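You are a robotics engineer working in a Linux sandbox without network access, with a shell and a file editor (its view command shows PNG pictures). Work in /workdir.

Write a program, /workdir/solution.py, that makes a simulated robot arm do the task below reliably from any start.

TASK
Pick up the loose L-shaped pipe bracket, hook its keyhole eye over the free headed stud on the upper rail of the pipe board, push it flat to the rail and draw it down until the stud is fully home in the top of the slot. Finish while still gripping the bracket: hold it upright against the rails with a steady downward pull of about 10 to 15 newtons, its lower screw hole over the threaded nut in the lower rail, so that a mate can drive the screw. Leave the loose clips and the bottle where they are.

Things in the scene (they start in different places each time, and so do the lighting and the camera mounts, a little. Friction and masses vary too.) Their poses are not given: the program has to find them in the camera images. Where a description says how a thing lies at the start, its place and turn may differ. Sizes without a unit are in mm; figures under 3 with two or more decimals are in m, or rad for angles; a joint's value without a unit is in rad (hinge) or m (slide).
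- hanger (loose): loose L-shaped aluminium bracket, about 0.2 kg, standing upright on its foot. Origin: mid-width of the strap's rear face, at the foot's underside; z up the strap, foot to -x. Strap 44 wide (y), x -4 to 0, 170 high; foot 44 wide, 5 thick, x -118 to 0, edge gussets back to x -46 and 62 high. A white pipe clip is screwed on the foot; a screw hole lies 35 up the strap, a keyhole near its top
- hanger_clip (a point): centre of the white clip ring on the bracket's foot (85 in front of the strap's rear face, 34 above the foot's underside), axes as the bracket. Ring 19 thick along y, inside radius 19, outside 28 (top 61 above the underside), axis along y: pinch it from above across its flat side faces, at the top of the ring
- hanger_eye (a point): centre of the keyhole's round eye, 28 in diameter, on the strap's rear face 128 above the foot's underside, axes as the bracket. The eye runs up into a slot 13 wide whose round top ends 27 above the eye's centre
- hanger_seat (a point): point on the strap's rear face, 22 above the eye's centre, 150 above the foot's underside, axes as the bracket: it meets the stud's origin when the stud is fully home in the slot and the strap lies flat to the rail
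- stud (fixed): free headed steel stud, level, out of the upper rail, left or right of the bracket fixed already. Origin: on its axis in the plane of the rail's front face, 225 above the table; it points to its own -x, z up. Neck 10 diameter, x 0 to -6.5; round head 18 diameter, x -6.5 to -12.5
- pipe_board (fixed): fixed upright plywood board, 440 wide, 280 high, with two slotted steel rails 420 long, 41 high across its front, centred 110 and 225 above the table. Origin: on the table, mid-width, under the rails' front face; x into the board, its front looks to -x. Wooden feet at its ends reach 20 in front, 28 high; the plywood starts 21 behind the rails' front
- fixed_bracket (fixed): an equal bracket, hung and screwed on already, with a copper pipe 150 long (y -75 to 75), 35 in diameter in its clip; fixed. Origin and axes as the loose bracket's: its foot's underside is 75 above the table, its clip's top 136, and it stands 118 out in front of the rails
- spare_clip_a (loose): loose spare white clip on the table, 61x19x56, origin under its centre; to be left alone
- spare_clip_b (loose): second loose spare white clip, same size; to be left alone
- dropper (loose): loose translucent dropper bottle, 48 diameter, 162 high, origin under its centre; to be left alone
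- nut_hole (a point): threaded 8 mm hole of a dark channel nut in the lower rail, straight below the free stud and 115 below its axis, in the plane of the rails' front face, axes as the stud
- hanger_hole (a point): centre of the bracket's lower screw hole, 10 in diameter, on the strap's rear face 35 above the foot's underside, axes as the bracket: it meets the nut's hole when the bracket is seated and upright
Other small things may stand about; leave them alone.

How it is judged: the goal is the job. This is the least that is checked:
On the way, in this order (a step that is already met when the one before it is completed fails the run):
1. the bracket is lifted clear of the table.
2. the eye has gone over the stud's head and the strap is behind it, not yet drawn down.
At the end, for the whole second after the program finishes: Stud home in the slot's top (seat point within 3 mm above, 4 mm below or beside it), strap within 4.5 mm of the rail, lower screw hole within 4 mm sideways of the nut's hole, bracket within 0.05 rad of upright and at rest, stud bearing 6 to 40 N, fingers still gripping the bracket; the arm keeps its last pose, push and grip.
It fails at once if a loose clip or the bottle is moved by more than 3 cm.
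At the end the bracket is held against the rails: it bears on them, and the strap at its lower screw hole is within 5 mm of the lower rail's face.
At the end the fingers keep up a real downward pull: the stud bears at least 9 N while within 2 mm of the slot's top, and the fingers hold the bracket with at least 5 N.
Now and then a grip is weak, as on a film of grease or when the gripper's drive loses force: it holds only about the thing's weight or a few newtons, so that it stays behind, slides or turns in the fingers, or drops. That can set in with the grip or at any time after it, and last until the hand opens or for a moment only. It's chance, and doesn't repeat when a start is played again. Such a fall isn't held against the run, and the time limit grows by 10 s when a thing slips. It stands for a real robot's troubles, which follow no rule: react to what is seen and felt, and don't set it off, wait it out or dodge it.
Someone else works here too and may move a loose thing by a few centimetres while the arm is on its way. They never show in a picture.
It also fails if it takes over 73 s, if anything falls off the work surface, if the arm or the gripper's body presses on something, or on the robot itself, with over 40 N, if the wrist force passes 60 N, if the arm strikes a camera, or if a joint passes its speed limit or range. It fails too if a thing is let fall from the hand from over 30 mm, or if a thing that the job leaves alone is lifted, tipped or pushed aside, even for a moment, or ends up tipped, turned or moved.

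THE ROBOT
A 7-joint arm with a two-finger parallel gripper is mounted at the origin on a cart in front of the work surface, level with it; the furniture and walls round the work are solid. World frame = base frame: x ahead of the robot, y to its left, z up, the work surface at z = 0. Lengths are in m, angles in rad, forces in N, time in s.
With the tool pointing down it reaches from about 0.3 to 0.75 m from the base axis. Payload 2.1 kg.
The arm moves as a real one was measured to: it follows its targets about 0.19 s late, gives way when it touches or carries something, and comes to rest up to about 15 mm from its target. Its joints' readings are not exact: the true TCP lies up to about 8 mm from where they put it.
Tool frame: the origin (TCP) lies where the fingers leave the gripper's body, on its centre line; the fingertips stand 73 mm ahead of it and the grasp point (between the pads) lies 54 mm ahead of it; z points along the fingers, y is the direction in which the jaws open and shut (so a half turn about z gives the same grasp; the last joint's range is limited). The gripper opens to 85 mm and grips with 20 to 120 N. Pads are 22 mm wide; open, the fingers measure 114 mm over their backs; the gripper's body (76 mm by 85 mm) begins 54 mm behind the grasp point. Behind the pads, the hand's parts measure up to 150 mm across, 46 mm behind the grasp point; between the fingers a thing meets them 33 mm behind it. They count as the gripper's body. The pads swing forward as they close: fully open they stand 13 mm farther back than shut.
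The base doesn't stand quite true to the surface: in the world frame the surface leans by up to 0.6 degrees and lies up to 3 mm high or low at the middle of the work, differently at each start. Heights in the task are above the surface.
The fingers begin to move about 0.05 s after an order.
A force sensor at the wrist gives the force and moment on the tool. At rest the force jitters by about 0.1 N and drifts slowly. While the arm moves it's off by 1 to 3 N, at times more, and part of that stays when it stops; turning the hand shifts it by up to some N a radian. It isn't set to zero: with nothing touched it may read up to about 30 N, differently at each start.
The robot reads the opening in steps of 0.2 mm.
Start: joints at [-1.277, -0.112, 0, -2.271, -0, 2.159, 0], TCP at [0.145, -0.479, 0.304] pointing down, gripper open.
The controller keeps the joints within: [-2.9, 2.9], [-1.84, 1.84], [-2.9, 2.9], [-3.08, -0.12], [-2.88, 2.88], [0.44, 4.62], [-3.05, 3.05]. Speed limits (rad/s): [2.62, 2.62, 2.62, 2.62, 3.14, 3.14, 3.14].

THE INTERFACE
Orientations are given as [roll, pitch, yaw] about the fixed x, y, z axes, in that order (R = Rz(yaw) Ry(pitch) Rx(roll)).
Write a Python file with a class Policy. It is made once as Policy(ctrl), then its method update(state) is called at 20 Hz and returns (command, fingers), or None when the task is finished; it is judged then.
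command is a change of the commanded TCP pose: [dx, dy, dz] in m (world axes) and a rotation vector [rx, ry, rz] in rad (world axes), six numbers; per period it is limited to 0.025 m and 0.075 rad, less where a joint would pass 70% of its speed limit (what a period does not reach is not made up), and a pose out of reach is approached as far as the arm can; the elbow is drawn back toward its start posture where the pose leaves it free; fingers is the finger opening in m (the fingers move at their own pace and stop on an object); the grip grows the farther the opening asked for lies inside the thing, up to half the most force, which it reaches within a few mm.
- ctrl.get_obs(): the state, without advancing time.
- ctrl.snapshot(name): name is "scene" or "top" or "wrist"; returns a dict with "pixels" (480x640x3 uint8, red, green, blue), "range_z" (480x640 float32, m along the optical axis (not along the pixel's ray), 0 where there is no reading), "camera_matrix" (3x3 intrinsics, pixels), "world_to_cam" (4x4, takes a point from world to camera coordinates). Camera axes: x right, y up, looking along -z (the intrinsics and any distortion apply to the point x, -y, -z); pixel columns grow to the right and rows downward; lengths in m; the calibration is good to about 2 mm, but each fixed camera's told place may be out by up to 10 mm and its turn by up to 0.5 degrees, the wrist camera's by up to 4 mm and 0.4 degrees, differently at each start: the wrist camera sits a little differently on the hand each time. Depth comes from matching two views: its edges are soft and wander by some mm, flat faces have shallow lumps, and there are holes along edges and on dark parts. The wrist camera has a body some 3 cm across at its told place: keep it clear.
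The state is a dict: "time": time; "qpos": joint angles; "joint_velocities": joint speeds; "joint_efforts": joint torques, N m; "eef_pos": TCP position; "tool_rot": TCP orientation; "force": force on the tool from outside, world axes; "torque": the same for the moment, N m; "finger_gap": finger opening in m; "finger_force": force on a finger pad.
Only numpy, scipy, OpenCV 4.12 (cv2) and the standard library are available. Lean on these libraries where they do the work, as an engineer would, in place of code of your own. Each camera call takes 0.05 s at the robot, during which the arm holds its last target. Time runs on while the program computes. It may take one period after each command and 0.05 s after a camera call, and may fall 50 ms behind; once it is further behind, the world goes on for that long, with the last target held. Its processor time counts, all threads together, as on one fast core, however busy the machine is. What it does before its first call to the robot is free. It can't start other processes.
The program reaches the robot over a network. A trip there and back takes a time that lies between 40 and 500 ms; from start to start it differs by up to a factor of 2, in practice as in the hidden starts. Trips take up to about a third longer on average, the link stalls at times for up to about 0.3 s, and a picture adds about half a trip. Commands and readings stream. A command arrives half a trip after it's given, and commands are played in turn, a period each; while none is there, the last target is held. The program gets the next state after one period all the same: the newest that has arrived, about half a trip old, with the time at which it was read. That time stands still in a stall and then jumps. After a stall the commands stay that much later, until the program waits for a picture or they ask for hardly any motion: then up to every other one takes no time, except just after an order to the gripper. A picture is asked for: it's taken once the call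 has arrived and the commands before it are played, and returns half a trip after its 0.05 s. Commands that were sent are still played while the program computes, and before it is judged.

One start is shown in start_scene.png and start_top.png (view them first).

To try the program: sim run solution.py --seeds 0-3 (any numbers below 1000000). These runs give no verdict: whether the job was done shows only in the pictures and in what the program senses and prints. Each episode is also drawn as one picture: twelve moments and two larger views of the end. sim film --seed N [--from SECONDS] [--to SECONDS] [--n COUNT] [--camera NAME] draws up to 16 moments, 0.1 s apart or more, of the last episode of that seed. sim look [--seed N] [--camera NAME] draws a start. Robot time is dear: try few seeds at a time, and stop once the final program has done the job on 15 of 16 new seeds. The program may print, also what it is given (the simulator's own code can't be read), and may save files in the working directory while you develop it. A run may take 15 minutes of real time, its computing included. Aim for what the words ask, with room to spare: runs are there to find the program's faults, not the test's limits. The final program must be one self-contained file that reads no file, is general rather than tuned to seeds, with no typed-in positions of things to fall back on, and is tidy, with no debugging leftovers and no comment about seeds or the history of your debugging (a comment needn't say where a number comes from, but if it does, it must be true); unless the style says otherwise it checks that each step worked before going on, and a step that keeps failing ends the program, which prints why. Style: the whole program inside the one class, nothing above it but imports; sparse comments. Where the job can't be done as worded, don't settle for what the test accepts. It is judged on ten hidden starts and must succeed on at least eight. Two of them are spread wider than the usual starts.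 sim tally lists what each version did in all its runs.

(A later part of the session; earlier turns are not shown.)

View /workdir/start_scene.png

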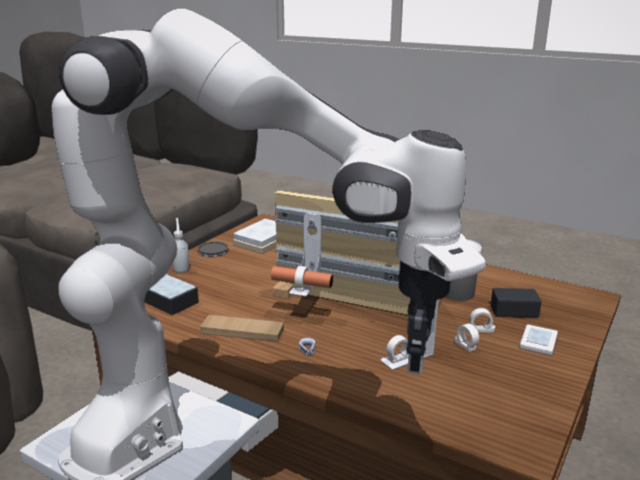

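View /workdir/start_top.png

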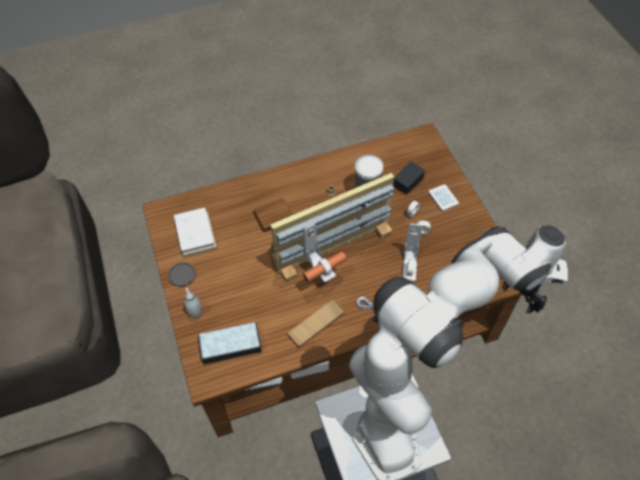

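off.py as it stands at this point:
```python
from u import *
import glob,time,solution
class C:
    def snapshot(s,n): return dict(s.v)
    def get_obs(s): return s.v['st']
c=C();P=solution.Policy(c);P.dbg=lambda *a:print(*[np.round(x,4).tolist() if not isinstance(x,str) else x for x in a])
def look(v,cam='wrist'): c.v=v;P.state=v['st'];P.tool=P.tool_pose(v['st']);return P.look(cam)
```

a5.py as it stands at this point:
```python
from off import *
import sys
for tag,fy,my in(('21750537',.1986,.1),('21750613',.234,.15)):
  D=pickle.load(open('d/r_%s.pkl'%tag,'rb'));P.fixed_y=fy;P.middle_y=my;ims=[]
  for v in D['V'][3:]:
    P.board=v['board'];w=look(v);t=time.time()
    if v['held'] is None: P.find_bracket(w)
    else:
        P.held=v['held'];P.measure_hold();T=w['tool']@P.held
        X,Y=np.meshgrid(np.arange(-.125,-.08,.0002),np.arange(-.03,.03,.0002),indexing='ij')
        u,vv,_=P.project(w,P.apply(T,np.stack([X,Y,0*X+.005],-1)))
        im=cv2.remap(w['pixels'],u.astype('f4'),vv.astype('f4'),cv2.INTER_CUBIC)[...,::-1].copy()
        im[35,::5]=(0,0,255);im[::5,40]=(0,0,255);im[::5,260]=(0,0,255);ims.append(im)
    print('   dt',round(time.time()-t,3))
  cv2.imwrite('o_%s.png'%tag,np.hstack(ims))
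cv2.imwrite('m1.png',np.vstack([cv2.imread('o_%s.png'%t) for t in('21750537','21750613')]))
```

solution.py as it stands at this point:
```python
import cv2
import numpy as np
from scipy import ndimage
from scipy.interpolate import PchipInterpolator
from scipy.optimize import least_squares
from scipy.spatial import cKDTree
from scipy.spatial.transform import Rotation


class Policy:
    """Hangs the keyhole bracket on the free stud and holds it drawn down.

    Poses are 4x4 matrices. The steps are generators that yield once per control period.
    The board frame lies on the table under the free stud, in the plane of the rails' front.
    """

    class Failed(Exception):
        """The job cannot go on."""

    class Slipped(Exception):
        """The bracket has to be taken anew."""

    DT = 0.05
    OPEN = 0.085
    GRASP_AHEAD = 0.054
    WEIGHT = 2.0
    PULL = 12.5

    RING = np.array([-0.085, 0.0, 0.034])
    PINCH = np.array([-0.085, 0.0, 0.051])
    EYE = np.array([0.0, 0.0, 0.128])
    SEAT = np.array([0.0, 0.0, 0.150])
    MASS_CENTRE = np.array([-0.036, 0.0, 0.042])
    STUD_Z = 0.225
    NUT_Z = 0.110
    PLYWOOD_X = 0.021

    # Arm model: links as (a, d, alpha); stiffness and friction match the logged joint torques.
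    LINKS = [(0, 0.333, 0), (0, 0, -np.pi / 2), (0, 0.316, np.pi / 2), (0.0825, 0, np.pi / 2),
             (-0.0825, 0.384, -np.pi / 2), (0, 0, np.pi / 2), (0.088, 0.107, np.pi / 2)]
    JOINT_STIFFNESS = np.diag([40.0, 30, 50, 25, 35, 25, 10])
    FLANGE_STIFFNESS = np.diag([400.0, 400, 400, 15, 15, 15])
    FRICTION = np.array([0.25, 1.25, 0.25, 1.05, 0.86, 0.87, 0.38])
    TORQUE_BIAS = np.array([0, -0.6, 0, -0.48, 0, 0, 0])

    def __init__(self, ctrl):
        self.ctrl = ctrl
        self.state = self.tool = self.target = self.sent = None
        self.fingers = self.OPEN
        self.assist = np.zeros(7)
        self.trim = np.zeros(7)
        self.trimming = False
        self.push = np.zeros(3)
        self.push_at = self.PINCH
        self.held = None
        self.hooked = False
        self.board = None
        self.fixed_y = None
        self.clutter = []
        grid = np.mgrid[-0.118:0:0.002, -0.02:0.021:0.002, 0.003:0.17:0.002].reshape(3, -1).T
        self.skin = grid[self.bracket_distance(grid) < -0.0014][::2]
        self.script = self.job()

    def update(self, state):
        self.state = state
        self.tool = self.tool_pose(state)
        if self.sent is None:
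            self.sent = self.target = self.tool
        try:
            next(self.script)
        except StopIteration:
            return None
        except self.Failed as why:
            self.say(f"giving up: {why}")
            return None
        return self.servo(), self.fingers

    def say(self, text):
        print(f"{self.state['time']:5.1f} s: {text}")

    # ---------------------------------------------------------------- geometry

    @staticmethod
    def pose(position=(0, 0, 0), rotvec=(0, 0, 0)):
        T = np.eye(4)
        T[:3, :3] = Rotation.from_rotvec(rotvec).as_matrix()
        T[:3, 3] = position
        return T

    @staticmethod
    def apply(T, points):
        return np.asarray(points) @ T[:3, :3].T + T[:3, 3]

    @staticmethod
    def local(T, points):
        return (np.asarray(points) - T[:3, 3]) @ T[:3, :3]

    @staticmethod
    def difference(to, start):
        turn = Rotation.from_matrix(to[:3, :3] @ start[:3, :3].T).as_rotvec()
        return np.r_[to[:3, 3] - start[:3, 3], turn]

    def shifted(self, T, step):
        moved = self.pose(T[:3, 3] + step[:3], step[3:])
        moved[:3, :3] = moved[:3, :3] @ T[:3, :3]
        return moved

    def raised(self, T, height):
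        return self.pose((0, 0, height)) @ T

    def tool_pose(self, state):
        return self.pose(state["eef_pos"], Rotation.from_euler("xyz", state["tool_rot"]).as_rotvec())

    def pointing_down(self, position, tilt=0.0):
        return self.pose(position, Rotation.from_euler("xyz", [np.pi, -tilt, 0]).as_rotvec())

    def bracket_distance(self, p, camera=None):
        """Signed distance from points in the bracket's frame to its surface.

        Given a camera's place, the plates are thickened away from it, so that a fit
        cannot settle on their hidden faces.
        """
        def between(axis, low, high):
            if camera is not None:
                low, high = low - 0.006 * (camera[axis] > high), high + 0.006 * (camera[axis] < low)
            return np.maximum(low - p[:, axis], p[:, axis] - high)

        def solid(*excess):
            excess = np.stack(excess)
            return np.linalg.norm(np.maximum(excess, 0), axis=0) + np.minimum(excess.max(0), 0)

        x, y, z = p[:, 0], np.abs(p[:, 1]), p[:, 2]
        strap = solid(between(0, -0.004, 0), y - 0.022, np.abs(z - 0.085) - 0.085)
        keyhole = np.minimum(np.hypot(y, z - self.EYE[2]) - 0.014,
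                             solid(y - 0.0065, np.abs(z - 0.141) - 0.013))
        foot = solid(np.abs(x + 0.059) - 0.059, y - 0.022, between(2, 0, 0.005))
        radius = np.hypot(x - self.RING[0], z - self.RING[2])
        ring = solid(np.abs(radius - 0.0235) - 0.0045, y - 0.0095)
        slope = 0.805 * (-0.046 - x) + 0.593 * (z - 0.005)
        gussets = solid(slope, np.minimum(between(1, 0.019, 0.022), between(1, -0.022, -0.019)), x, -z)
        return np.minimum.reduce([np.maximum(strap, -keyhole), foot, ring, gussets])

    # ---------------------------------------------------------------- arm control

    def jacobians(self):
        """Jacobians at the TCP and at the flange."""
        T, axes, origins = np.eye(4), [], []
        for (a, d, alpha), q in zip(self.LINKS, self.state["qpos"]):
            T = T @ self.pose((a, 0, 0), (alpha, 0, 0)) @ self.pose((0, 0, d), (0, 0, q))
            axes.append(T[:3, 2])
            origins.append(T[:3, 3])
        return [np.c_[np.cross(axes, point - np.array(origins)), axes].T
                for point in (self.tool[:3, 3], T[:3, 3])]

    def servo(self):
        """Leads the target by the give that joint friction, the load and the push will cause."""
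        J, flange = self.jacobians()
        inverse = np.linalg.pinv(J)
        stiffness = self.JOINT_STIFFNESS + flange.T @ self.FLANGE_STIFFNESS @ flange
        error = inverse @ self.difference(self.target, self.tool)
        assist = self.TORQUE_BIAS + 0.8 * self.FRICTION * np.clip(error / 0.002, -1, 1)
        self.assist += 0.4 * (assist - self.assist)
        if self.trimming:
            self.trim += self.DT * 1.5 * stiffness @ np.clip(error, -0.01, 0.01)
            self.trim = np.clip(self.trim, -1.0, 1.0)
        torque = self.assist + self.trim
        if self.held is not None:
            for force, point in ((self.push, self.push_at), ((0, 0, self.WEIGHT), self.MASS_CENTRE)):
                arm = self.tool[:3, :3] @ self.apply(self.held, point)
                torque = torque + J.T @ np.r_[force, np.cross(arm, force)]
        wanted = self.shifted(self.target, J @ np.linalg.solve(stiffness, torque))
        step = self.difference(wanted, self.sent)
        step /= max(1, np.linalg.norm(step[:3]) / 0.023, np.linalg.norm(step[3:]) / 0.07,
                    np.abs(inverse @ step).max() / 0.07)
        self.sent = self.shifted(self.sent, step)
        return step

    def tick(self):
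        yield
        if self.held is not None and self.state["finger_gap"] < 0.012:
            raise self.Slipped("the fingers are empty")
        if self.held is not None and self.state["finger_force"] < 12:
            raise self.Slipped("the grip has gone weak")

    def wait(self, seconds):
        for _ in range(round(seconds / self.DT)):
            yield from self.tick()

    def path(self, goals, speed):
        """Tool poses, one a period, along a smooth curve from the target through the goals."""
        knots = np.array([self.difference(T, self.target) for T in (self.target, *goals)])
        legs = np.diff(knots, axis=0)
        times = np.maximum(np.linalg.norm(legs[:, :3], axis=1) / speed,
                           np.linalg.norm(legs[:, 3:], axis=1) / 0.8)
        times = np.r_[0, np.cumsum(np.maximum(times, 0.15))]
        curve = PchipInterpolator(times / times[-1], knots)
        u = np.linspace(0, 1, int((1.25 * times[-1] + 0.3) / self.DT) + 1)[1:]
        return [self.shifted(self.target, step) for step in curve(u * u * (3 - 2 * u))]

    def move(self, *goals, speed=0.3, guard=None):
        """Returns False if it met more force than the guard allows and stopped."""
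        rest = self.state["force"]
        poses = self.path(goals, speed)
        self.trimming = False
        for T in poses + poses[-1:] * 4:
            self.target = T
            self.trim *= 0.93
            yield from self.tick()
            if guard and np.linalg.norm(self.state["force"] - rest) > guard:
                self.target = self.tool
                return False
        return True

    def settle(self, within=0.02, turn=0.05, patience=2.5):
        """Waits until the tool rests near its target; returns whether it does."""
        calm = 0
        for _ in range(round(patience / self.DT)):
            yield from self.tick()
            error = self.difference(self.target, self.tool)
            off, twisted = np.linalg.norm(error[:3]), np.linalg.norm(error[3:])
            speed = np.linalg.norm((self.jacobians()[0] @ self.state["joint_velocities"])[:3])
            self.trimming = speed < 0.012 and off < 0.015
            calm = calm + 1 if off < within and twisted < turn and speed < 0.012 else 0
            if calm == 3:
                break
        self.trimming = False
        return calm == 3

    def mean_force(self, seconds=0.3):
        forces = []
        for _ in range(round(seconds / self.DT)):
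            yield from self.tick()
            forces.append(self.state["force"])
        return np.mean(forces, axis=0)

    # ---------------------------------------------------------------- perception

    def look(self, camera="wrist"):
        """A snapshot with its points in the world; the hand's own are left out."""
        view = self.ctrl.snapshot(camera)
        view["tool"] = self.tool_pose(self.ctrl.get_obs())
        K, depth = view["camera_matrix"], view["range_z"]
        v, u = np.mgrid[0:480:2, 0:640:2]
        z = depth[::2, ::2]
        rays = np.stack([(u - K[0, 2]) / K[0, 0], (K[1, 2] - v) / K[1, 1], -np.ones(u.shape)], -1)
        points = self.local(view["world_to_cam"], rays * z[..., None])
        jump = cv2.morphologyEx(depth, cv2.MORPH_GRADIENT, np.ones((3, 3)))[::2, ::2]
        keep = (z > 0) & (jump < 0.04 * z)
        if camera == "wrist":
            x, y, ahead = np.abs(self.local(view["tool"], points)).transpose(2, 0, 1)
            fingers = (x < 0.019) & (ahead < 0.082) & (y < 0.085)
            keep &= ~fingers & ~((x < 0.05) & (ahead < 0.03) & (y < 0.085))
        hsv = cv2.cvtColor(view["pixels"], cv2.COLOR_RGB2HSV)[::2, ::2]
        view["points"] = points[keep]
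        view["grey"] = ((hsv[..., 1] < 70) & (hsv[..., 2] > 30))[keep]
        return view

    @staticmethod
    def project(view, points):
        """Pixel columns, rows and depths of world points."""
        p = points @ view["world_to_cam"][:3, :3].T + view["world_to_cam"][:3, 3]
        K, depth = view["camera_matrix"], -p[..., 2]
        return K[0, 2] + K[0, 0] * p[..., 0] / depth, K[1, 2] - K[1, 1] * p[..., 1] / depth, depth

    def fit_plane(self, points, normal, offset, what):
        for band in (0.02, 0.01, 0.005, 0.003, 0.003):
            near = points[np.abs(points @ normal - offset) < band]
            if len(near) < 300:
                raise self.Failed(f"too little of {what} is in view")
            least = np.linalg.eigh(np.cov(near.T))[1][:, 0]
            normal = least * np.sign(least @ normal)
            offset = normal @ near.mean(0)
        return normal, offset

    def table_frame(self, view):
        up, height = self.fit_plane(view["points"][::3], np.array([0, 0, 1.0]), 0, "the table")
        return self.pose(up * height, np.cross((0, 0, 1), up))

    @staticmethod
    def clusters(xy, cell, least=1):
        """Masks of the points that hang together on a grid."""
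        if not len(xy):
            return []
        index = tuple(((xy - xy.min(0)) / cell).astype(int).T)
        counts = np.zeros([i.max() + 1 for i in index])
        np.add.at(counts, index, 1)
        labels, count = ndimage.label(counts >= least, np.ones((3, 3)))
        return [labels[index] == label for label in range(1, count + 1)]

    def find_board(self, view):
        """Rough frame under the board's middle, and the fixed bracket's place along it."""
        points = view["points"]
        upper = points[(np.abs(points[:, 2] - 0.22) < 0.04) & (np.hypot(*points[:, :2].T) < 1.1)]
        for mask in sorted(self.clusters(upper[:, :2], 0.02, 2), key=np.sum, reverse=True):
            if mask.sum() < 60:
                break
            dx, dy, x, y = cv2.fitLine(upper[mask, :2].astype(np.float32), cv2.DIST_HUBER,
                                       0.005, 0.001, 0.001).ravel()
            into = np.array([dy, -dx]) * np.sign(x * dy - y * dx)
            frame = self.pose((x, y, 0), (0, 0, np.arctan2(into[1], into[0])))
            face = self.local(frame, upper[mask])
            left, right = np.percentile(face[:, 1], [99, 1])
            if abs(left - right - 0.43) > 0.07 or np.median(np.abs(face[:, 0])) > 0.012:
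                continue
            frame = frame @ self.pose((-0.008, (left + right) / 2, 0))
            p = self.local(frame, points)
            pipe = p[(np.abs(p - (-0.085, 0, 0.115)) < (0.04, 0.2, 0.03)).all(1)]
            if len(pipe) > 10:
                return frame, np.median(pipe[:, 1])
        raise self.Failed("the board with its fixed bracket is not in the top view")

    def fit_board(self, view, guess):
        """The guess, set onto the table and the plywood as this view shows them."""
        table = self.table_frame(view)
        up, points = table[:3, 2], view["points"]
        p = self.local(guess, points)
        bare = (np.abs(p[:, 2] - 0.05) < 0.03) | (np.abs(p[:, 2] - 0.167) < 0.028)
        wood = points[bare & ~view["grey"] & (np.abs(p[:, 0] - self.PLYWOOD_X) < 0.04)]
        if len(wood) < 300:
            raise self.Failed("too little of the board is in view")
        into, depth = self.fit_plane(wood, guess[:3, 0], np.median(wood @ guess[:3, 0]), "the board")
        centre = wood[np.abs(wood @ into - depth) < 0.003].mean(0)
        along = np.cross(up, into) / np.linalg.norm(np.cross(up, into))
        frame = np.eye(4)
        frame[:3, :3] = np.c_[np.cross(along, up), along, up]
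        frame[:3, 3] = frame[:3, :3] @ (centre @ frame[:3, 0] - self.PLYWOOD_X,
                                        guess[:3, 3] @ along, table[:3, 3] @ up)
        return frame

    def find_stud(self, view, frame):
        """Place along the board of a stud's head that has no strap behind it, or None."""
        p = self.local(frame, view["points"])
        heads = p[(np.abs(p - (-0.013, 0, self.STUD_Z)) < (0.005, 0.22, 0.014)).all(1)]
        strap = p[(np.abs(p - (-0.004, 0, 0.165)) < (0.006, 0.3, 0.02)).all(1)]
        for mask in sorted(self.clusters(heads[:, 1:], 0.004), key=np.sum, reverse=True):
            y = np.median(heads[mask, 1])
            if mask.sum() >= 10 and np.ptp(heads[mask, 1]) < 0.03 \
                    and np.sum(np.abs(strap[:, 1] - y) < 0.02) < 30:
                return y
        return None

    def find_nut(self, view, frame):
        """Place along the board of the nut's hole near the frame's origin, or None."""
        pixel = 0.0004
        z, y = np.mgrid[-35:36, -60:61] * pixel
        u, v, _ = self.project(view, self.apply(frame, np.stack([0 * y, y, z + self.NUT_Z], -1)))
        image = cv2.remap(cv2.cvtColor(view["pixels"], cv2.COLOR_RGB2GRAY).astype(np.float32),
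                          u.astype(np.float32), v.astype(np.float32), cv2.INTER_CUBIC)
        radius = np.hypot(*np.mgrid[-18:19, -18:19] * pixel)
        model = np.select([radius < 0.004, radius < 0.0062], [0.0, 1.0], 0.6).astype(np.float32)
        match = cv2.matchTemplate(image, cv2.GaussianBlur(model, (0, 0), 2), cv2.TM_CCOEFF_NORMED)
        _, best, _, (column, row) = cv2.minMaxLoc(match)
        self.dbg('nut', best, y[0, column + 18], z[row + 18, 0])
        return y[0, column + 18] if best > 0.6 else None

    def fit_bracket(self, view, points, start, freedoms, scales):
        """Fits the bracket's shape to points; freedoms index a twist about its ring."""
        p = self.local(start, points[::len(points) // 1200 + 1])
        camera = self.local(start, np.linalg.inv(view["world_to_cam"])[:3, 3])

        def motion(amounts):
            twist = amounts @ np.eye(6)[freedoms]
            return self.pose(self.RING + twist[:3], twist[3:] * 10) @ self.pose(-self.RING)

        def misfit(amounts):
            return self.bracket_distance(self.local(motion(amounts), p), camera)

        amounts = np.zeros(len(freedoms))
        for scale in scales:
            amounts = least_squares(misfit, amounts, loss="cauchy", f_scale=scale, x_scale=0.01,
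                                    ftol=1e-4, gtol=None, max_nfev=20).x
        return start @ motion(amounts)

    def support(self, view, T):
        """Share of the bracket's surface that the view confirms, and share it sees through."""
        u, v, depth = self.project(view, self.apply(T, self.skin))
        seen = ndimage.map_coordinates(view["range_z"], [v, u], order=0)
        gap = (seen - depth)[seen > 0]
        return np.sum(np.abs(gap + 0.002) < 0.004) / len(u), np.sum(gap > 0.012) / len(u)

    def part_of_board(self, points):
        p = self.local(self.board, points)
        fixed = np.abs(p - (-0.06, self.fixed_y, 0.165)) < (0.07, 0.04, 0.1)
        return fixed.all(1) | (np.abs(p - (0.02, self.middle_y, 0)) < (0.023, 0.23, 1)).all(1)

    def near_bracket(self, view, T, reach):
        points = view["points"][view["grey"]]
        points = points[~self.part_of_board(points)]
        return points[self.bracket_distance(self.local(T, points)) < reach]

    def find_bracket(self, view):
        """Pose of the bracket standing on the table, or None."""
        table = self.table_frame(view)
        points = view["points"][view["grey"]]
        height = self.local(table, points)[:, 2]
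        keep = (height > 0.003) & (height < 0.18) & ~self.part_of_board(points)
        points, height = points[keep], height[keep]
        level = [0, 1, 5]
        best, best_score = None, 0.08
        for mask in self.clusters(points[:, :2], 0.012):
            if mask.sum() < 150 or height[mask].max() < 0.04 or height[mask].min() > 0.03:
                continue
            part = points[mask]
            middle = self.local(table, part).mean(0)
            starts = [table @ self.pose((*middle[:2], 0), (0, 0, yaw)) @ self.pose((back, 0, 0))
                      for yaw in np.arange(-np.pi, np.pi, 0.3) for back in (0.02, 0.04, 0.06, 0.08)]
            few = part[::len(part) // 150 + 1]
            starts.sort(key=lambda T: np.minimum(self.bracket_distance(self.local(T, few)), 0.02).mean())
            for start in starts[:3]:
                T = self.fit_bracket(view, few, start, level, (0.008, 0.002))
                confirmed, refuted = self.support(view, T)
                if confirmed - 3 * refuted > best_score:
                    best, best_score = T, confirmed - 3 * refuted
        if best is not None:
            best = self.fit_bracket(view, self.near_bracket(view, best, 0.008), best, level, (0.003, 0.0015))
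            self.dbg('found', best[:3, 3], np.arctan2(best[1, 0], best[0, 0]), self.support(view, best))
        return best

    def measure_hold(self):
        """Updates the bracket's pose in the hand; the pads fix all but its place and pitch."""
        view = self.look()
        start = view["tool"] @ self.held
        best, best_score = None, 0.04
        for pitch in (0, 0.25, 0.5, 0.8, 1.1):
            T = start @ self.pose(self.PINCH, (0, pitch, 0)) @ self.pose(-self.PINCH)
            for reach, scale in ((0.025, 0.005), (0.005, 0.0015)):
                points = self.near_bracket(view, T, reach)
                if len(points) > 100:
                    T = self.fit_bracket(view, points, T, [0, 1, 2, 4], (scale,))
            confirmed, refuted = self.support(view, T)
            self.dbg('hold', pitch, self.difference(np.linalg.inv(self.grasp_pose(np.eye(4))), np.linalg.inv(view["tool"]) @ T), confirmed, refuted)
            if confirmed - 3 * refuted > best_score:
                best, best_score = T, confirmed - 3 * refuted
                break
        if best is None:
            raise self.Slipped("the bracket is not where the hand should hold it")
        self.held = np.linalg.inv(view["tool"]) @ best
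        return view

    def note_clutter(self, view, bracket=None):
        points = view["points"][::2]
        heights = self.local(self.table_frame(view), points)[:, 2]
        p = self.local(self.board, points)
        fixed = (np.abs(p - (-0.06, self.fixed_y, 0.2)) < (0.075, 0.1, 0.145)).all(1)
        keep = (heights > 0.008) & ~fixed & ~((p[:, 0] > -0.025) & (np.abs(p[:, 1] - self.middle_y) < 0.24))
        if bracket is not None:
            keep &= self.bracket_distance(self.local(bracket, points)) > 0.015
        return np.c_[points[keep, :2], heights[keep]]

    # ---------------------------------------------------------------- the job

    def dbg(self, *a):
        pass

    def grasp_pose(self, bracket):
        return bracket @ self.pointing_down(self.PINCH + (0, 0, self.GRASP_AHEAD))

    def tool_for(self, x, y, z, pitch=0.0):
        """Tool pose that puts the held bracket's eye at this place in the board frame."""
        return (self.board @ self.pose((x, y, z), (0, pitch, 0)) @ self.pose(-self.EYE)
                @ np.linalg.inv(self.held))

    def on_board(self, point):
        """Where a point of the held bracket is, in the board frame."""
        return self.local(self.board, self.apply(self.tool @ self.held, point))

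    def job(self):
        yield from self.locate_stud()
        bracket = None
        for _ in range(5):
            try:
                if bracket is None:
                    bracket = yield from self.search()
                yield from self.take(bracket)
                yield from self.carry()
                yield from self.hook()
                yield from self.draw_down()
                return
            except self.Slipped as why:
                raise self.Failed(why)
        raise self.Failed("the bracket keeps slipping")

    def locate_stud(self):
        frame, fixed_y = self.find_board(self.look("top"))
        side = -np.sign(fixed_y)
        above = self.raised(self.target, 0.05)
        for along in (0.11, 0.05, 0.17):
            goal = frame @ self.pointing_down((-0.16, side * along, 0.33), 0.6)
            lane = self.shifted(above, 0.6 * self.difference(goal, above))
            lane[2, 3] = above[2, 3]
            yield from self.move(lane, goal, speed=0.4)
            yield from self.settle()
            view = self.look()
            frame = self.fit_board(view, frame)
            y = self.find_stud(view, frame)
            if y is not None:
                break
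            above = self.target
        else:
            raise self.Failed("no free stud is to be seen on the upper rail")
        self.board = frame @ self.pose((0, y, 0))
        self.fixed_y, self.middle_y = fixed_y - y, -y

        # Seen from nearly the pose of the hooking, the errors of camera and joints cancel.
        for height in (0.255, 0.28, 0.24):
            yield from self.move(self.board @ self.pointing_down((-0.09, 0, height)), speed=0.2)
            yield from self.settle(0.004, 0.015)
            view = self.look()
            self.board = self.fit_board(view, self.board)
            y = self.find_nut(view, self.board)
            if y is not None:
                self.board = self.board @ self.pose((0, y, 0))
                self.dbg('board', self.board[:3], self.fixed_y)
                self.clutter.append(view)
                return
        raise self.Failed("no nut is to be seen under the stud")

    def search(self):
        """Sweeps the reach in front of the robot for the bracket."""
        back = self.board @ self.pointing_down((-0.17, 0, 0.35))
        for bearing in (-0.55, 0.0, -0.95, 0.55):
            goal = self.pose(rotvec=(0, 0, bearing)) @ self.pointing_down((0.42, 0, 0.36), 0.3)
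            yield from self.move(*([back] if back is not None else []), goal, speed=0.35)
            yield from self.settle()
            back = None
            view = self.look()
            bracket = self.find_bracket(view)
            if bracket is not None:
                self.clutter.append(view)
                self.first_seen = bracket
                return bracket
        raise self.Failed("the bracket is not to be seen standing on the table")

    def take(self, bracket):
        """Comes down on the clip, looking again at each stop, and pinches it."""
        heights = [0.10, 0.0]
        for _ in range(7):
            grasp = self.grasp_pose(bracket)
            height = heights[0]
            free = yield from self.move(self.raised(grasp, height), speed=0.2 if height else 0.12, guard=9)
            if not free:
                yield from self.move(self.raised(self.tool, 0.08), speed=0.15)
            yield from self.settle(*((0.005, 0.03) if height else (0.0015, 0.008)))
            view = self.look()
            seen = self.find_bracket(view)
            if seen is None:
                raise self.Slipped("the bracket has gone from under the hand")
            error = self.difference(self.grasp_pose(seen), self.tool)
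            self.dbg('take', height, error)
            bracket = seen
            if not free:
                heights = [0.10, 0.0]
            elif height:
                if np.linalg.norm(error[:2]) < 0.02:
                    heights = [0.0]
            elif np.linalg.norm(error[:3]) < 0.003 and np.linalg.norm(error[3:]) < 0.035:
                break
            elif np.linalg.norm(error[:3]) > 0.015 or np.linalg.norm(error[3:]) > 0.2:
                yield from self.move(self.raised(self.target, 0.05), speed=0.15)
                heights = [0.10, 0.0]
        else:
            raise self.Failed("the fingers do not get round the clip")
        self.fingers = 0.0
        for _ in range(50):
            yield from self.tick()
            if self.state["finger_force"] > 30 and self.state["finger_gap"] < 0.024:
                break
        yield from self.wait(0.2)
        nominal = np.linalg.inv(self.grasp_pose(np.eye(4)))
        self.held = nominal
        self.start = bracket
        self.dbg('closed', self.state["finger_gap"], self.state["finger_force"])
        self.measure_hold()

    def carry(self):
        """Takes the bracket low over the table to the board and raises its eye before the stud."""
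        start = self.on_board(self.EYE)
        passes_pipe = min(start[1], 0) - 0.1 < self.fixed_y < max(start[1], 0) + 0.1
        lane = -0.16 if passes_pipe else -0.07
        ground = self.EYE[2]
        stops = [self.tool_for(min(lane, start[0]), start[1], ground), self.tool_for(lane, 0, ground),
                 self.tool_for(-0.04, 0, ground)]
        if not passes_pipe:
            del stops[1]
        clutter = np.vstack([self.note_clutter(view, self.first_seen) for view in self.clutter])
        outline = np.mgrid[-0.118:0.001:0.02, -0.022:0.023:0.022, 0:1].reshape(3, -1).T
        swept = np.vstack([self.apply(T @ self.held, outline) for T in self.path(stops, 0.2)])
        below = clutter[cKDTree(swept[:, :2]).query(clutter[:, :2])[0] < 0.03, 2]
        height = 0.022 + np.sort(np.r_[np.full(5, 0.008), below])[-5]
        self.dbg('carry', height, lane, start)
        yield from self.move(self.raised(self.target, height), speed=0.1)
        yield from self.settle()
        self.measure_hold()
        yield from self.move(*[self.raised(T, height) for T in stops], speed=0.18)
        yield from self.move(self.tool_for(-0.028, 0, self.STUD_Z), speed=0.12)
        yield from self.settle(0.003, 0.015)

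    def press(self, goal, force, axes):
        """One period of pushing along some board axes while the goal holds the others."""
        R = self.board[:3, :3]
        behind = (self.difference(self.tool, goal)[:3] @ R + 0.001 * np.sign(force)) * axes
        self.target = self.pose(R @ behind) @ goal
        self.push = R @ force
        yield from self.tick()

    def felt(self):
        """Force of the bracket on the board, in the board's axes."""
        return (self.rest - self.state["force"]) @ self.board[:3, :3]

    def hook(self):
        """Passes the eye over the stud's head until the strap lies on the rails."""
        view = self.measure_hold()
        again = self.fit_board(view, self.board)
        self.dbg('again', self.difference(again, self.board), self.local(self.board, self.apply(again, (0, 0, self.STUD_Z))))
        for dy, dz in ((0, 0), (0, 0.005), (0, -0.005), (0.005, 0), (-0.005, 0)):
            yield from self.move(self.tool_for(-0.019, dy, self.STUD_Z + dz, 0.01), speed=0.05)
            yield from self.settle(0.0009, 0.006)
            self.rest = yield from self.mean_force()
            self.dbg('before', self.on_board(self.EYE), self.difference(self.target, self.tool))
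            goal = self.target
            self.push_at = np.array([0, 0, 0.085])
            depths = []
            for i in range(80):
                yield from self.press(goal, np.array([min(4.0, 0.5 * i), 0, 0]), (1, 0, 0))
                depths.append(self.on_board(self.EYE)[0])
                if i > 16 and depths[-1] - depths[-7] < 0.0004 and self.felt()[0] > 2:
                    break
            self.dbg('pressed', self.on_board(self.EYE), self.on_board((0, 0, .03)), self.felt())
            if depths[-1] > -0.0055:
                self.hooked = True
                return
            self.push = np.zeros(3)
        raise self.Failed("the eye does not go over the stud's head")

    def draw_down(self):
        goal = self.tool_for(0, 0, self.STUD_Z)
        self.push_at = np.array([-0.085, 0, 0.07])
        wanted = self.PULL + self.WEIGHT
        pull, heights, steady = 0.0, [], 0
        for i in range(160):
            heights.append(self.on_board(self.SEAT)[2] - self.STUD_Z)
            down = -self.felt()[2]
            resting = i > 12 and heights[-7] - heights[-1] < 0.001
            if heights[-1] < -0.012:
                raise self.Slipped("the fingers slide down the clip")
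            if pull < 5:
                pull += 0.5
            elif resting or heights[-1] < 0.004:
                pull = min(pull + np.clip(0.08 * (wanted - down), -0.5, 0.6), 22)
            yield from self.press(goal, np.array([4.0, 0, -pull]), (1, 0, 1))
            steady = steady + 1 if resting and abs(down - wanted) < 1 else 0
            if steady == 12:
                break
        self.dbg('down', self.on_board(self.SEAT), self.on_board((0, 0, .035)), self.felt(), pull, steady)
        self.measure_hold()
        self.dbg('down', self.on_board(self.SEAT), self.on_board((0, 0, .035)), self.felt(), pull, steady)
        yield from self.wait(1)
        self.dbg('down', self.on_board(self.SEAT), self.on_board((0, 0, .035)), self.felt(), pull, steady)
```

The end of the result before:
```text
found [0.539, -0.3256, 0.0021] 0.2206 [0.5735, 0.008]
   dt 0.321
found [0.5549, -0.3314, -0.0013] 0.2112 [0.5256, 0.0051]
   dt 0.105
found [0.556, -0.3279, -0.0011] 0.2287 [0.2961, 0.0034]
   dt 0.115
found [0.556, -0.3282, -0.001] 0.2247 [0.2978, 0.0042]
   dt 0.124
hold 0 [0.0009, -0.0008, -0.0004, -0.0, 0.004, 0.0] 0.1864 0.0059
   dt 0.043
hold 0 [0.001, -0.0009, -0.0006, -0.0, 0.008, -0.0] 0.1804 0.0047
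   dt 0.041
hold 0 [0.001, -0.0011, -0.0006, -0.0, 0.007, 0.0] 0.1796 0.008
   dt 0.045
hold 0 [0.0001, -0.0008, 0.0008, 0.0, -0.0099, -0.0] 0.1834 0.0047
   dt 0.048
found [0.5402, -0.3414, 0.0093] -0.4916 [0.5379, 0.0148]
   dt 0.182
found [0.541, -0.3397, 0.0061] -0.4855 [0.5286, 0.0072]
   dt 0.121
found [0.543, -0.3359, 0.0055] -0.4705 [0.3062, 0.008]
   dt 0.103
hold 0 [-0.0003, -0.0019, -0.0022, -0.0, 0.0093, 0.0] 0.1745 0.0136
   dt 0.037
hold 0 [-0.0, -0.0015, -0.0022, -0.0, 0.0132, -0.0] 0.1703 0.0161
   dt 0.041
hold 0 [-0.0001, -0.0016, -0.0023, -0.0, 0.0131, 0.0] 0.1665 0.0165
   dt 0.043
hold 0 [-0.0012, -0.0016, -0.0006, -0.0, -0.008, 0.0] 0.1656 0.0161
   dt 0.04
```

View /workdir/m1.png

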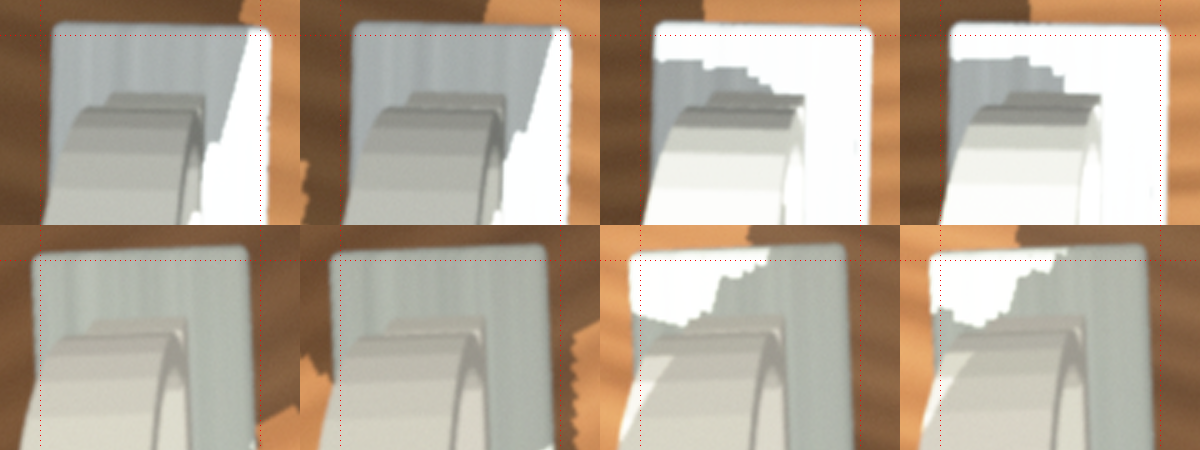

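```bash
cd /workdir; cat > a6.py <<'E'
from off import *
rows=[]
for tag in('21750537','21750613'):
  D=pickle.load(open('d/r_%s.pkl'%tag,'rb'));V=D['V'][-5:]
  rows.append(np.hstack([cv2.resize(v['pixels'][200:480,190:370,::-1],None,fx=2.6,fy=2.6,interpolation=cv2.INTER_CUBIC) for v in (V[0],V[1],V[3],V[4])]))
im=np.vstack(rows);im[::40,::4]=(0,0,255);im[::4,::39]=(0,0,255)
cv2.imwrite('m1.png',im)
E
python3 a6.py
```

View /workdir/m1.png

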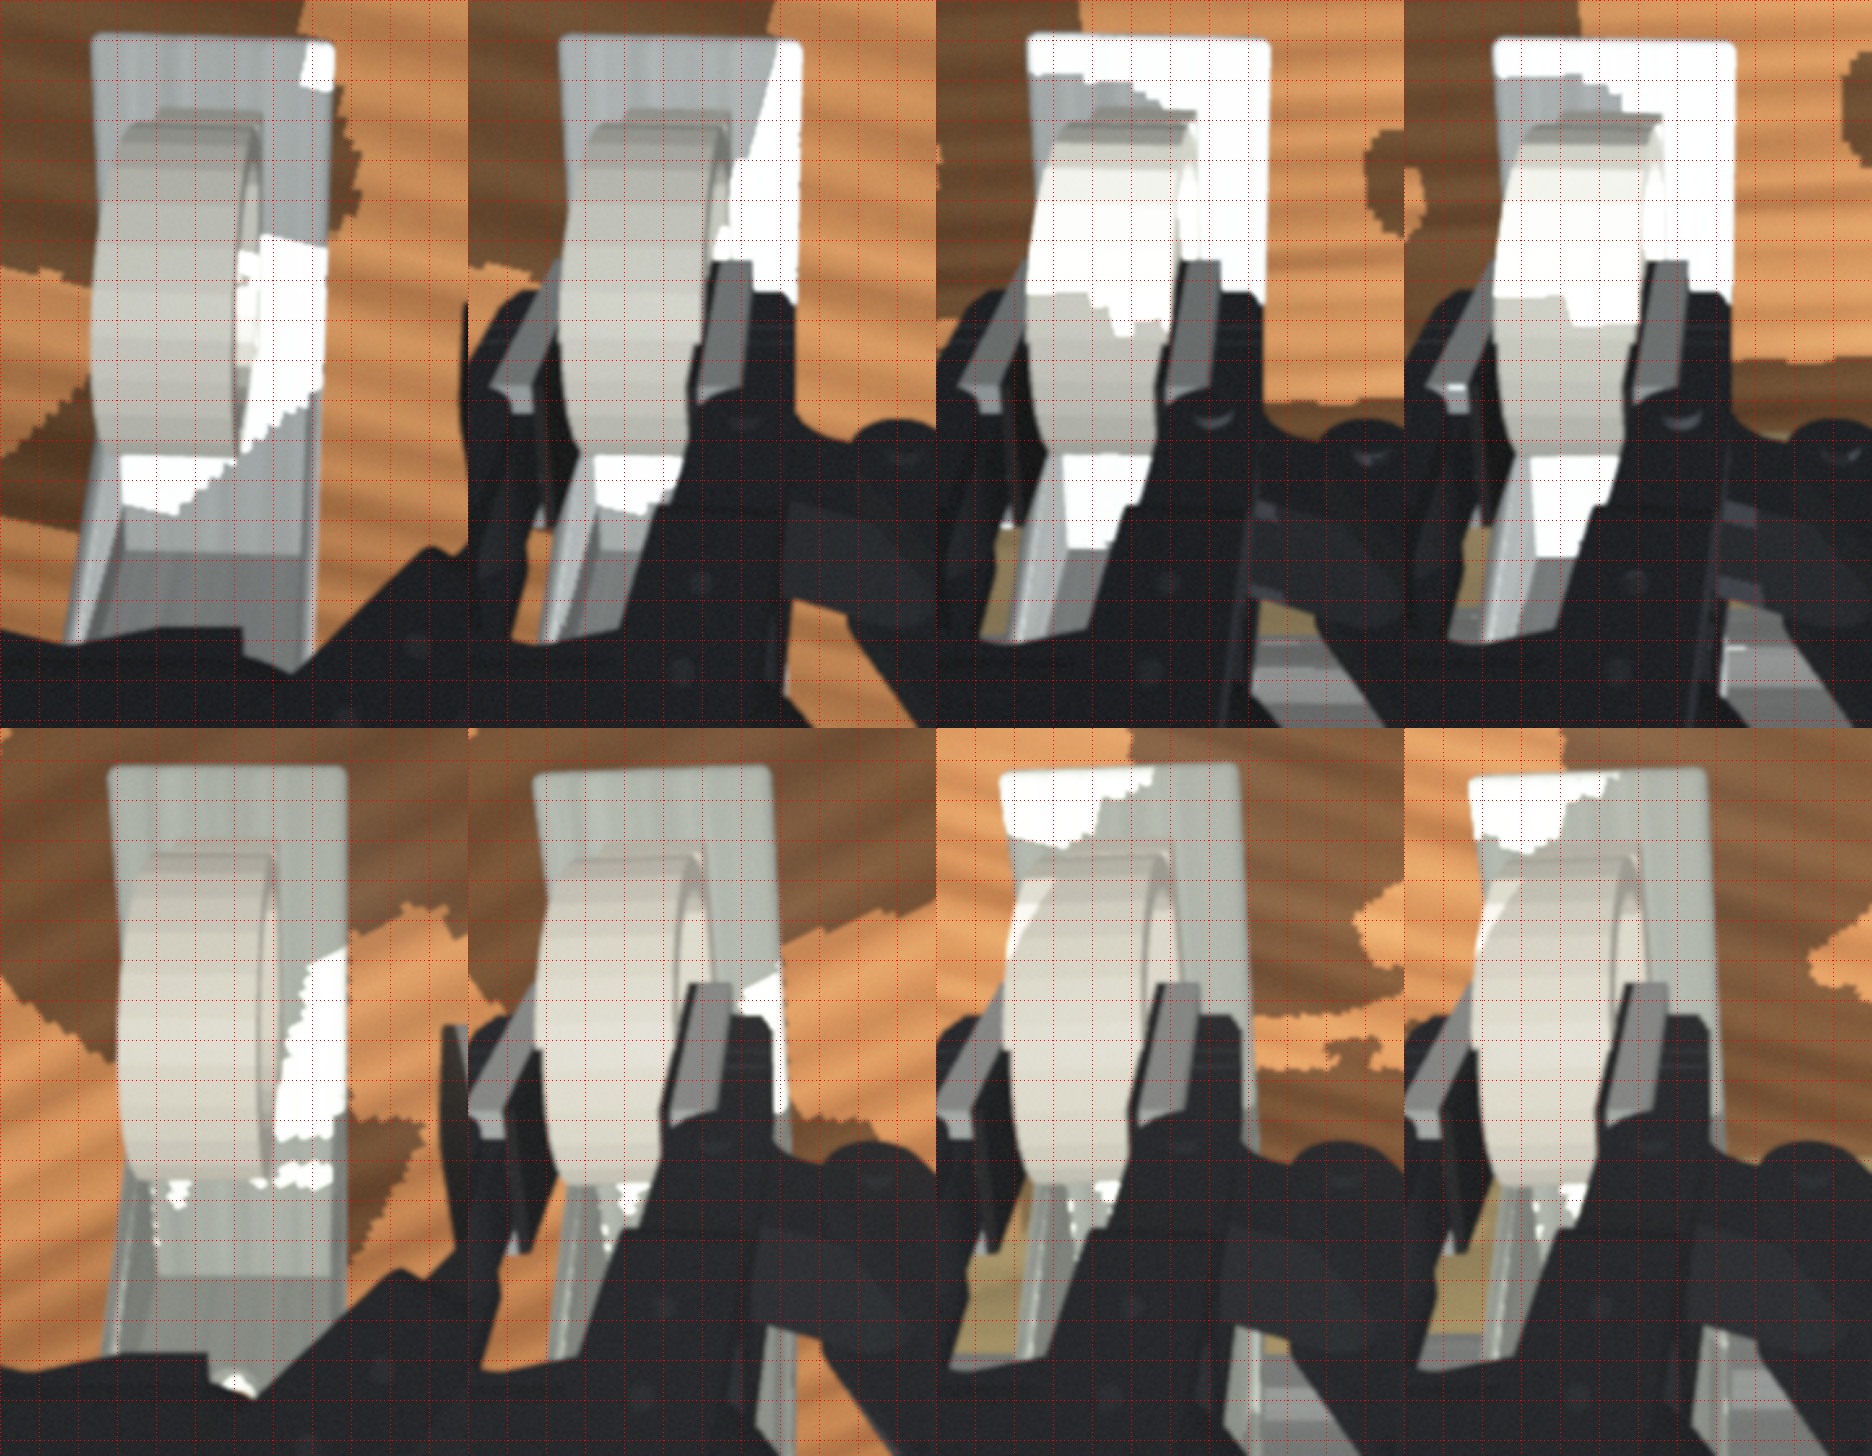

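```bash
cd /workdir; cat > a7.py <<'E'
from off import *
ims=[]
Vs=[]
for tag in('21750537','21750613'):
  D=pickle.load(open('d/r_%s.pkl'%tag,'rb'));Vs+=[D['V'][1],D['V'][2],D['V'][4]]
D=pickle.load(open(sorted(glob.glob('d/p1_*'))[2],'rb'))
for k in('sv','b2','b3'): D[k]['tool']=pose(D[k]['st']);Vs.append(D[k])
for v in Vs:
    Q,ok=cloud(v);p=P.local(v['tool'],Q[ok]);p=p[(p[:,2]<.07)&(p[:,2]>.035)&(abs(p[:,0])<.02)&(abs(p[:,1])<.08)]
    im=np.zeros((200,640,3),np.uint8);im[(100+p[:,0]*4000).astype(int),(320-p[:,1]*4000).astype(int)]=255
    im[:,[320,320-170,320+170],2]=255;im[[56,144],:,2]=255;ims.append(im)
    o=[]
    for sg in(1,-1):
        q=p[p[:,1]*sg>0];f=np.percentile(q[:,0],10);q=q[q[:,0]<f+.003];o.append(np.percentile(q[:,1]*sg,[10,50,90]))
    print(o,(o[0]-o[1])/2)
cv2.imwrite('m1.png',np.vstack([np.hstack(ims[i:i+3]) for i in(0,3,6)]))
E
python3 a7.py
```

View /workdir/m1.png

```text
[array([0.0419, 0.0439, 0.0486]), array([0.0438, 0.0466, 0.0494])] [-0.0009 -0.0014 -0.0004]
[array([0.0425, 0.0448, 0.0492]), array([0.0431, 0.0458, 0.0487])] [-0.0003 -0.0005  0.0003]
[array([0.0429, 0.0449, 0.0494]), array([0.0428, 0.0457, 0.0486])] [ 0.     -0.0004  0.0004]
[array([0.0459, 0.0482, 0.0527]), array([0.0394, 0.0422, 0.0453])] [0.0033 0.003  0.0037]
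[array([0.0456, 0.0474, 0.0519]), array([0.0396, 0.0424, 0.0456])] [0.003  0.0025 0.0031]
[array([0.0456, 0.0481, 0.0525]), array([0.0395, 0.0423, 0.0453])] [0.003  0.0029 0.0036]
[array([0.0419, 0.0445, 0.0488]), array([0.0432, 0.0457, 0.0487])] [-0.0006 -0.0006  0.    ]
[array([0.0416, 0.0441, 0.0486]), array([0.0432, 0.046 , 0.0491])] [-0.0008 -0.001  -0.0002]
[array([0.0416, 0.0441, 0.0483]), array([0.0432, 0.0459, 0.0489])] [-0.0008 -0.0009 -0.0003]
```

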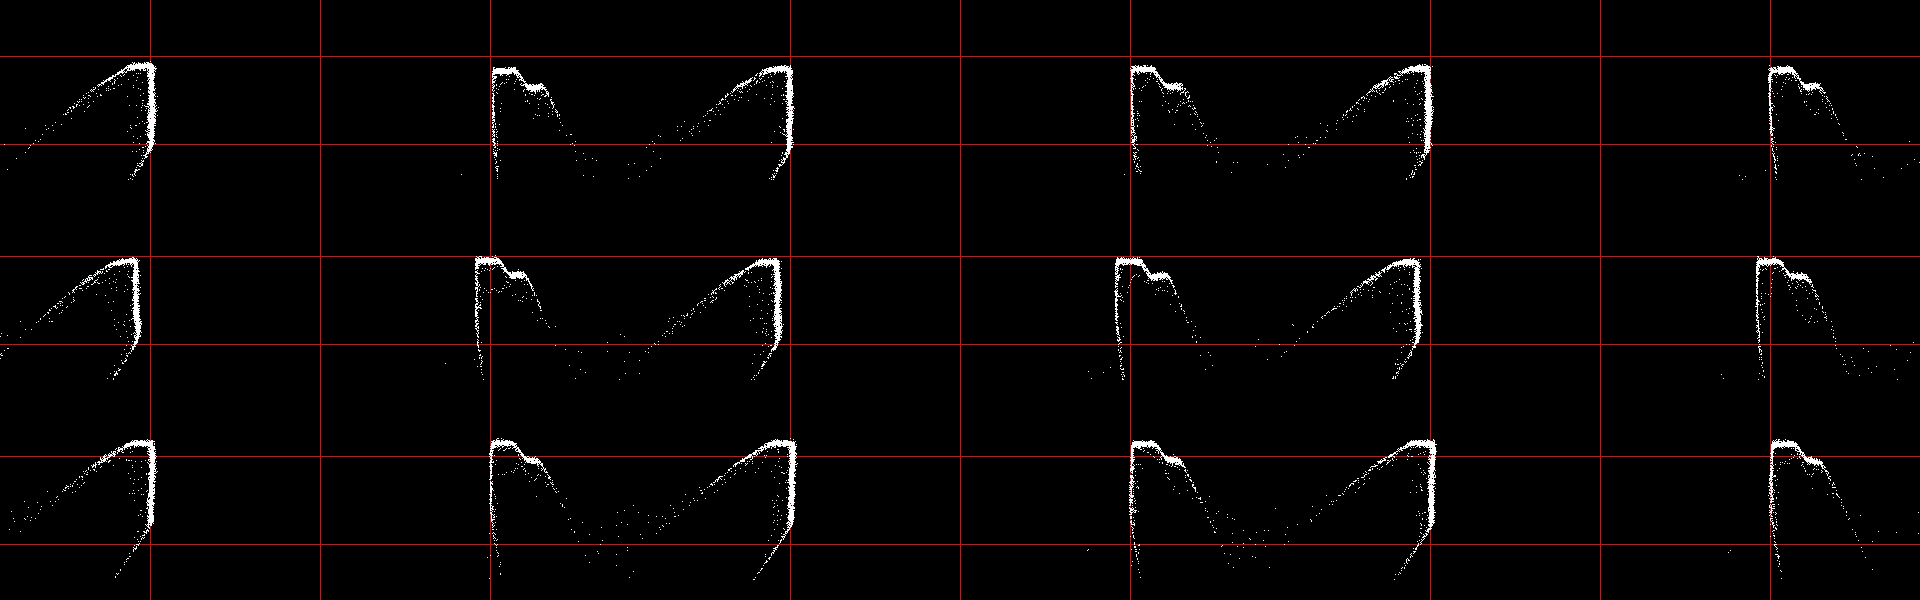

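```bash
cd /workdir; python3 - <<'E'
s=open('solution.py').read()
a=s.index("    def look(");b=s.index("    @staticmethod\n    def project")
s=s[:a]+'''    def look(self, camera="wrist"):
        """A snapshot with its points in the world; the hand's own are left out."""
        view = self.ctrl.snapshot(camera)
        tool = view["tool"] = self.tool_pose(self.ctrl.get_obs())
        K, depth = view["camera_matrix"], view["range_z"]
        v, u = np.mgrid[0:480:2, 0:640:2]
        z = depth[::2, ::2]
        rays = np.stack([(u - K[0, 2]) / K[0, 0], (K[1, 2] - v) / K[1, 1], -np.ones(u.shape)], -1)
        points = self.local(view["world_to_cam"], rays * z[..., None])
        jump = cv2.morphologyEx(depth, cv2.MORPH_GRADIENT, np.ones((3, 3)))[::2, ::2]
        keep = (z > 0) & (jump < 0.04 * z)
        if camera == "wrist":
            if self.camera_offset is None:
                self.camera_offset = self.pad_offset(self.local(tool, points[z > 0]))
            offset = tool[:3, :3] @ self.camera_offset
            points -= offset
            view["world_to_cam"] = view["world_to_cam"] @ self.pose(offset)
            x, y, ahead = np.abs(self.local(tool, points)).transpose(2, 0, 1)
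            fingers = (x < 0.018) & (ahead < 0.08) & (y > self.state["finger_gap"] / 2 - 0.003)
            keep &= ~((fingers | (x < 0.05) & (ahead < 0.028)) & (y < 0.085))
        hsv = cv2.cvtColor(view["pixels"], cv2.COLOR_RGB2HSV)
        lit = hsv[..., 2] > 30
        wood = lit & (hsv[..., 1] >= 70) & (hsv[..., 0] < 35)
        view["points"] = points[keep]
        view["grey"] = (lit & (hsv[..., 1] < 70))[::2, ::2][keep]
        view["into_wood"] = cv2.distanceTransform(wood.astype(np.uint8), cv2.DIST_L2, 5)
        return view

    @staticmethod
    def pad_offset(p):
        """How far from their known place the wrist camera sees the open pads, in the tool frame."""
        p = p[(np.abs(p - (0, 0, 0.05)) < (0.02, 0.07, 0.015)).all(1)]
        edges = []
        for pad in (p[p[:, 1] > 0], p[p[:, 1] < 0]):
            if len(pad) < 30:
                return np.zeros(3)
            front = pad[pad[:, 0] < np.percentile(pad[:, 0], 10) + 0.003]
            edges.append((np.percentile(front[:, 0], 25) + 0.011,
                          np.percentile(front[:, 1], [10, 90]).mean(), 0))
        return np.clip(np.mean(edges, axis=0), -0.005, 0.005)

'''+s[b:]
s=s.replace("""        self.script = self.job()""","""        self.edges = self.bracket_edges()
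        self.camera_offset = None
        self.script = self.job()""")
s=s.replace("""    def bracket_distance(""","""    def bracket_edges(self):
        \"\"\"Points on the edges that can make the bracket's outline.\"\"\"
        side = np.array([(-0.118, 0), (-0.118, 0.005), (-0.046, 0.005), (-0.004, 0.062), (-0.004, 0.16),
                         (0, 0.16), (0, 0), (-0.118, 0)])
        lines = [((a[0], y, a[1]), (b[0], y, b[1])) for y in (-0.0222, 0.0222) for a, b in zip(side, side[1:])]
        lines.append(((-0.118, -0.021, 0.005), (-0.118, 0.021, 0.005)))
        return np.vstack([np.linspace(a, b, int(np.linalg.norm(np.subtract(a, b)) / 0.0007))
                          for a, b in lines])

    def bracket_distance(""")
s=s.replace("""            return self.bracket_distance(self.local(motion(amounts), p), camera)
""","""            T = motion(amounts)
            u, v, depth = self.project(view, self.apply(start @ T, edges))
            spill = ndimage.map_coordinates(view["into_wood"], [v, u], float, order=1)
            return np.r_[self.bracket_distance(self.local(T, p), camera),
                         2 * spill * depth / view["camera_matrix"][0, 0]]
""")
s=s.replace('''        """Fits the bracket's shape to points; freedoms index a twist about its ring."""
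        p = self.local(start, points[::len(points) // 1200 + 1])
''','''        """Fits the bracket to the points, and its outline to the wood seen round it.

        The freedoms index a twist about the ring.
        """
        p = self.local(start, points[::len(points) // 1000 + 1])
        edges = self.edges[::max(1, 1000 // len(points))]
''')
s=s.replace("[0, 1, 2, 4], (scale,))","list(range(6)), (scale,))")
open('solution.py','w').write(s)
E
sed -i 's/P.fixed_y=fy;/P.camera_offset=None;P.fixed_y=fy;/; s/print(.   dt.,/print("   dt",P.camera_offset,/' a5.py; OMP_NUM_THREADS=1 python3 a5.py
```

View /workdir/m1.png

```text
found [0.5372, -0.3226, 0.0012] 0.2323 [0.5303, 0.0157]
   dt [0.003 0.001 0.   ] 0.606
found [0.5518, -0.3306, -0.0013] 0.2148 [0.5239, 0.0068]
   dt [0.003 0.001 0.   ] 0.07
found [0.5533, -0.328, -0.0011] 0.219 [0.2867, 0.008]
   dt [0.003 0.001 0.   ] 0.102
found [0.5531, -0.3281, -0.0011] 0.2175 [0.2931, 0.0055]
   dt [0.003 0.001 0.   ] 0.11
hold 0 [0.0041, -0.0014, -0.0011, 0.0037, 0.0061, -0.0307] 0.1842 0.0025
   dt [0.003 0.001 0.   ] 0.076
hold 0 [0.0042, -0.0014, -0.0013, 0.0078, 0.0115, -0.0303] 0.1758 0.0034
   dt [0.003 0.001 0.   ] 0.078
hold 0 [0.0042, -0.0014, -0.0012, -0.0006, 0.0089, -0.0296] 0.1749 0.0021
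   dt [0.003 0.001 0.   ] 0.068
hold 0 [0.0033, -0.0007, 0.0002, 0.0053, -0.0082, -0.0197] 0.1813 0.003
   dt [0.003 0.001 0.   ] 0.053
found [0.5407, -0.3385, 0.0089] -0.5023 [0.5358, 0.014]
   dt [0.0012 0.0031 0.    ] 0.148
found [0.5417, -0.3363, 0.006] -0.489 [0.5379, 0.0097]
   dt [0.0012 0.0031 0.    ] 0.084
found [0.5434, -0.3335, 0.0055] -0.4836 [0.299, 0.0106]
   dt [0.0012 0.0031 0.    ] 0.085
hold 0 [0.0013, 0.0029, -0.0036, -0.0024, 0.0186, 0.0372] 0.1648 0.0064
   dt [0.0012 0.0031 0.    ] 0.05
hold 0 [0.0016, 0.003, -0.0037, -0.0041, 0.024, 0.0373] 0.1681 0.0055
   dt [0.0012 0.0031 0.    ] 0.053
hold 0 [0.0016, 0.0027, -0.0037, -0.0035, 0.0222, 0.038] 0.1656 0.0059
   dt [0.0012 0.0031 0.    ] 0.053
hold 0 [0.0002, 0.0027, -0.0016, -0.0032, -0.002, 0.0365] 0.1601 0.0072
   dt [0.0012 0.0031 0.    ] 0.045
```

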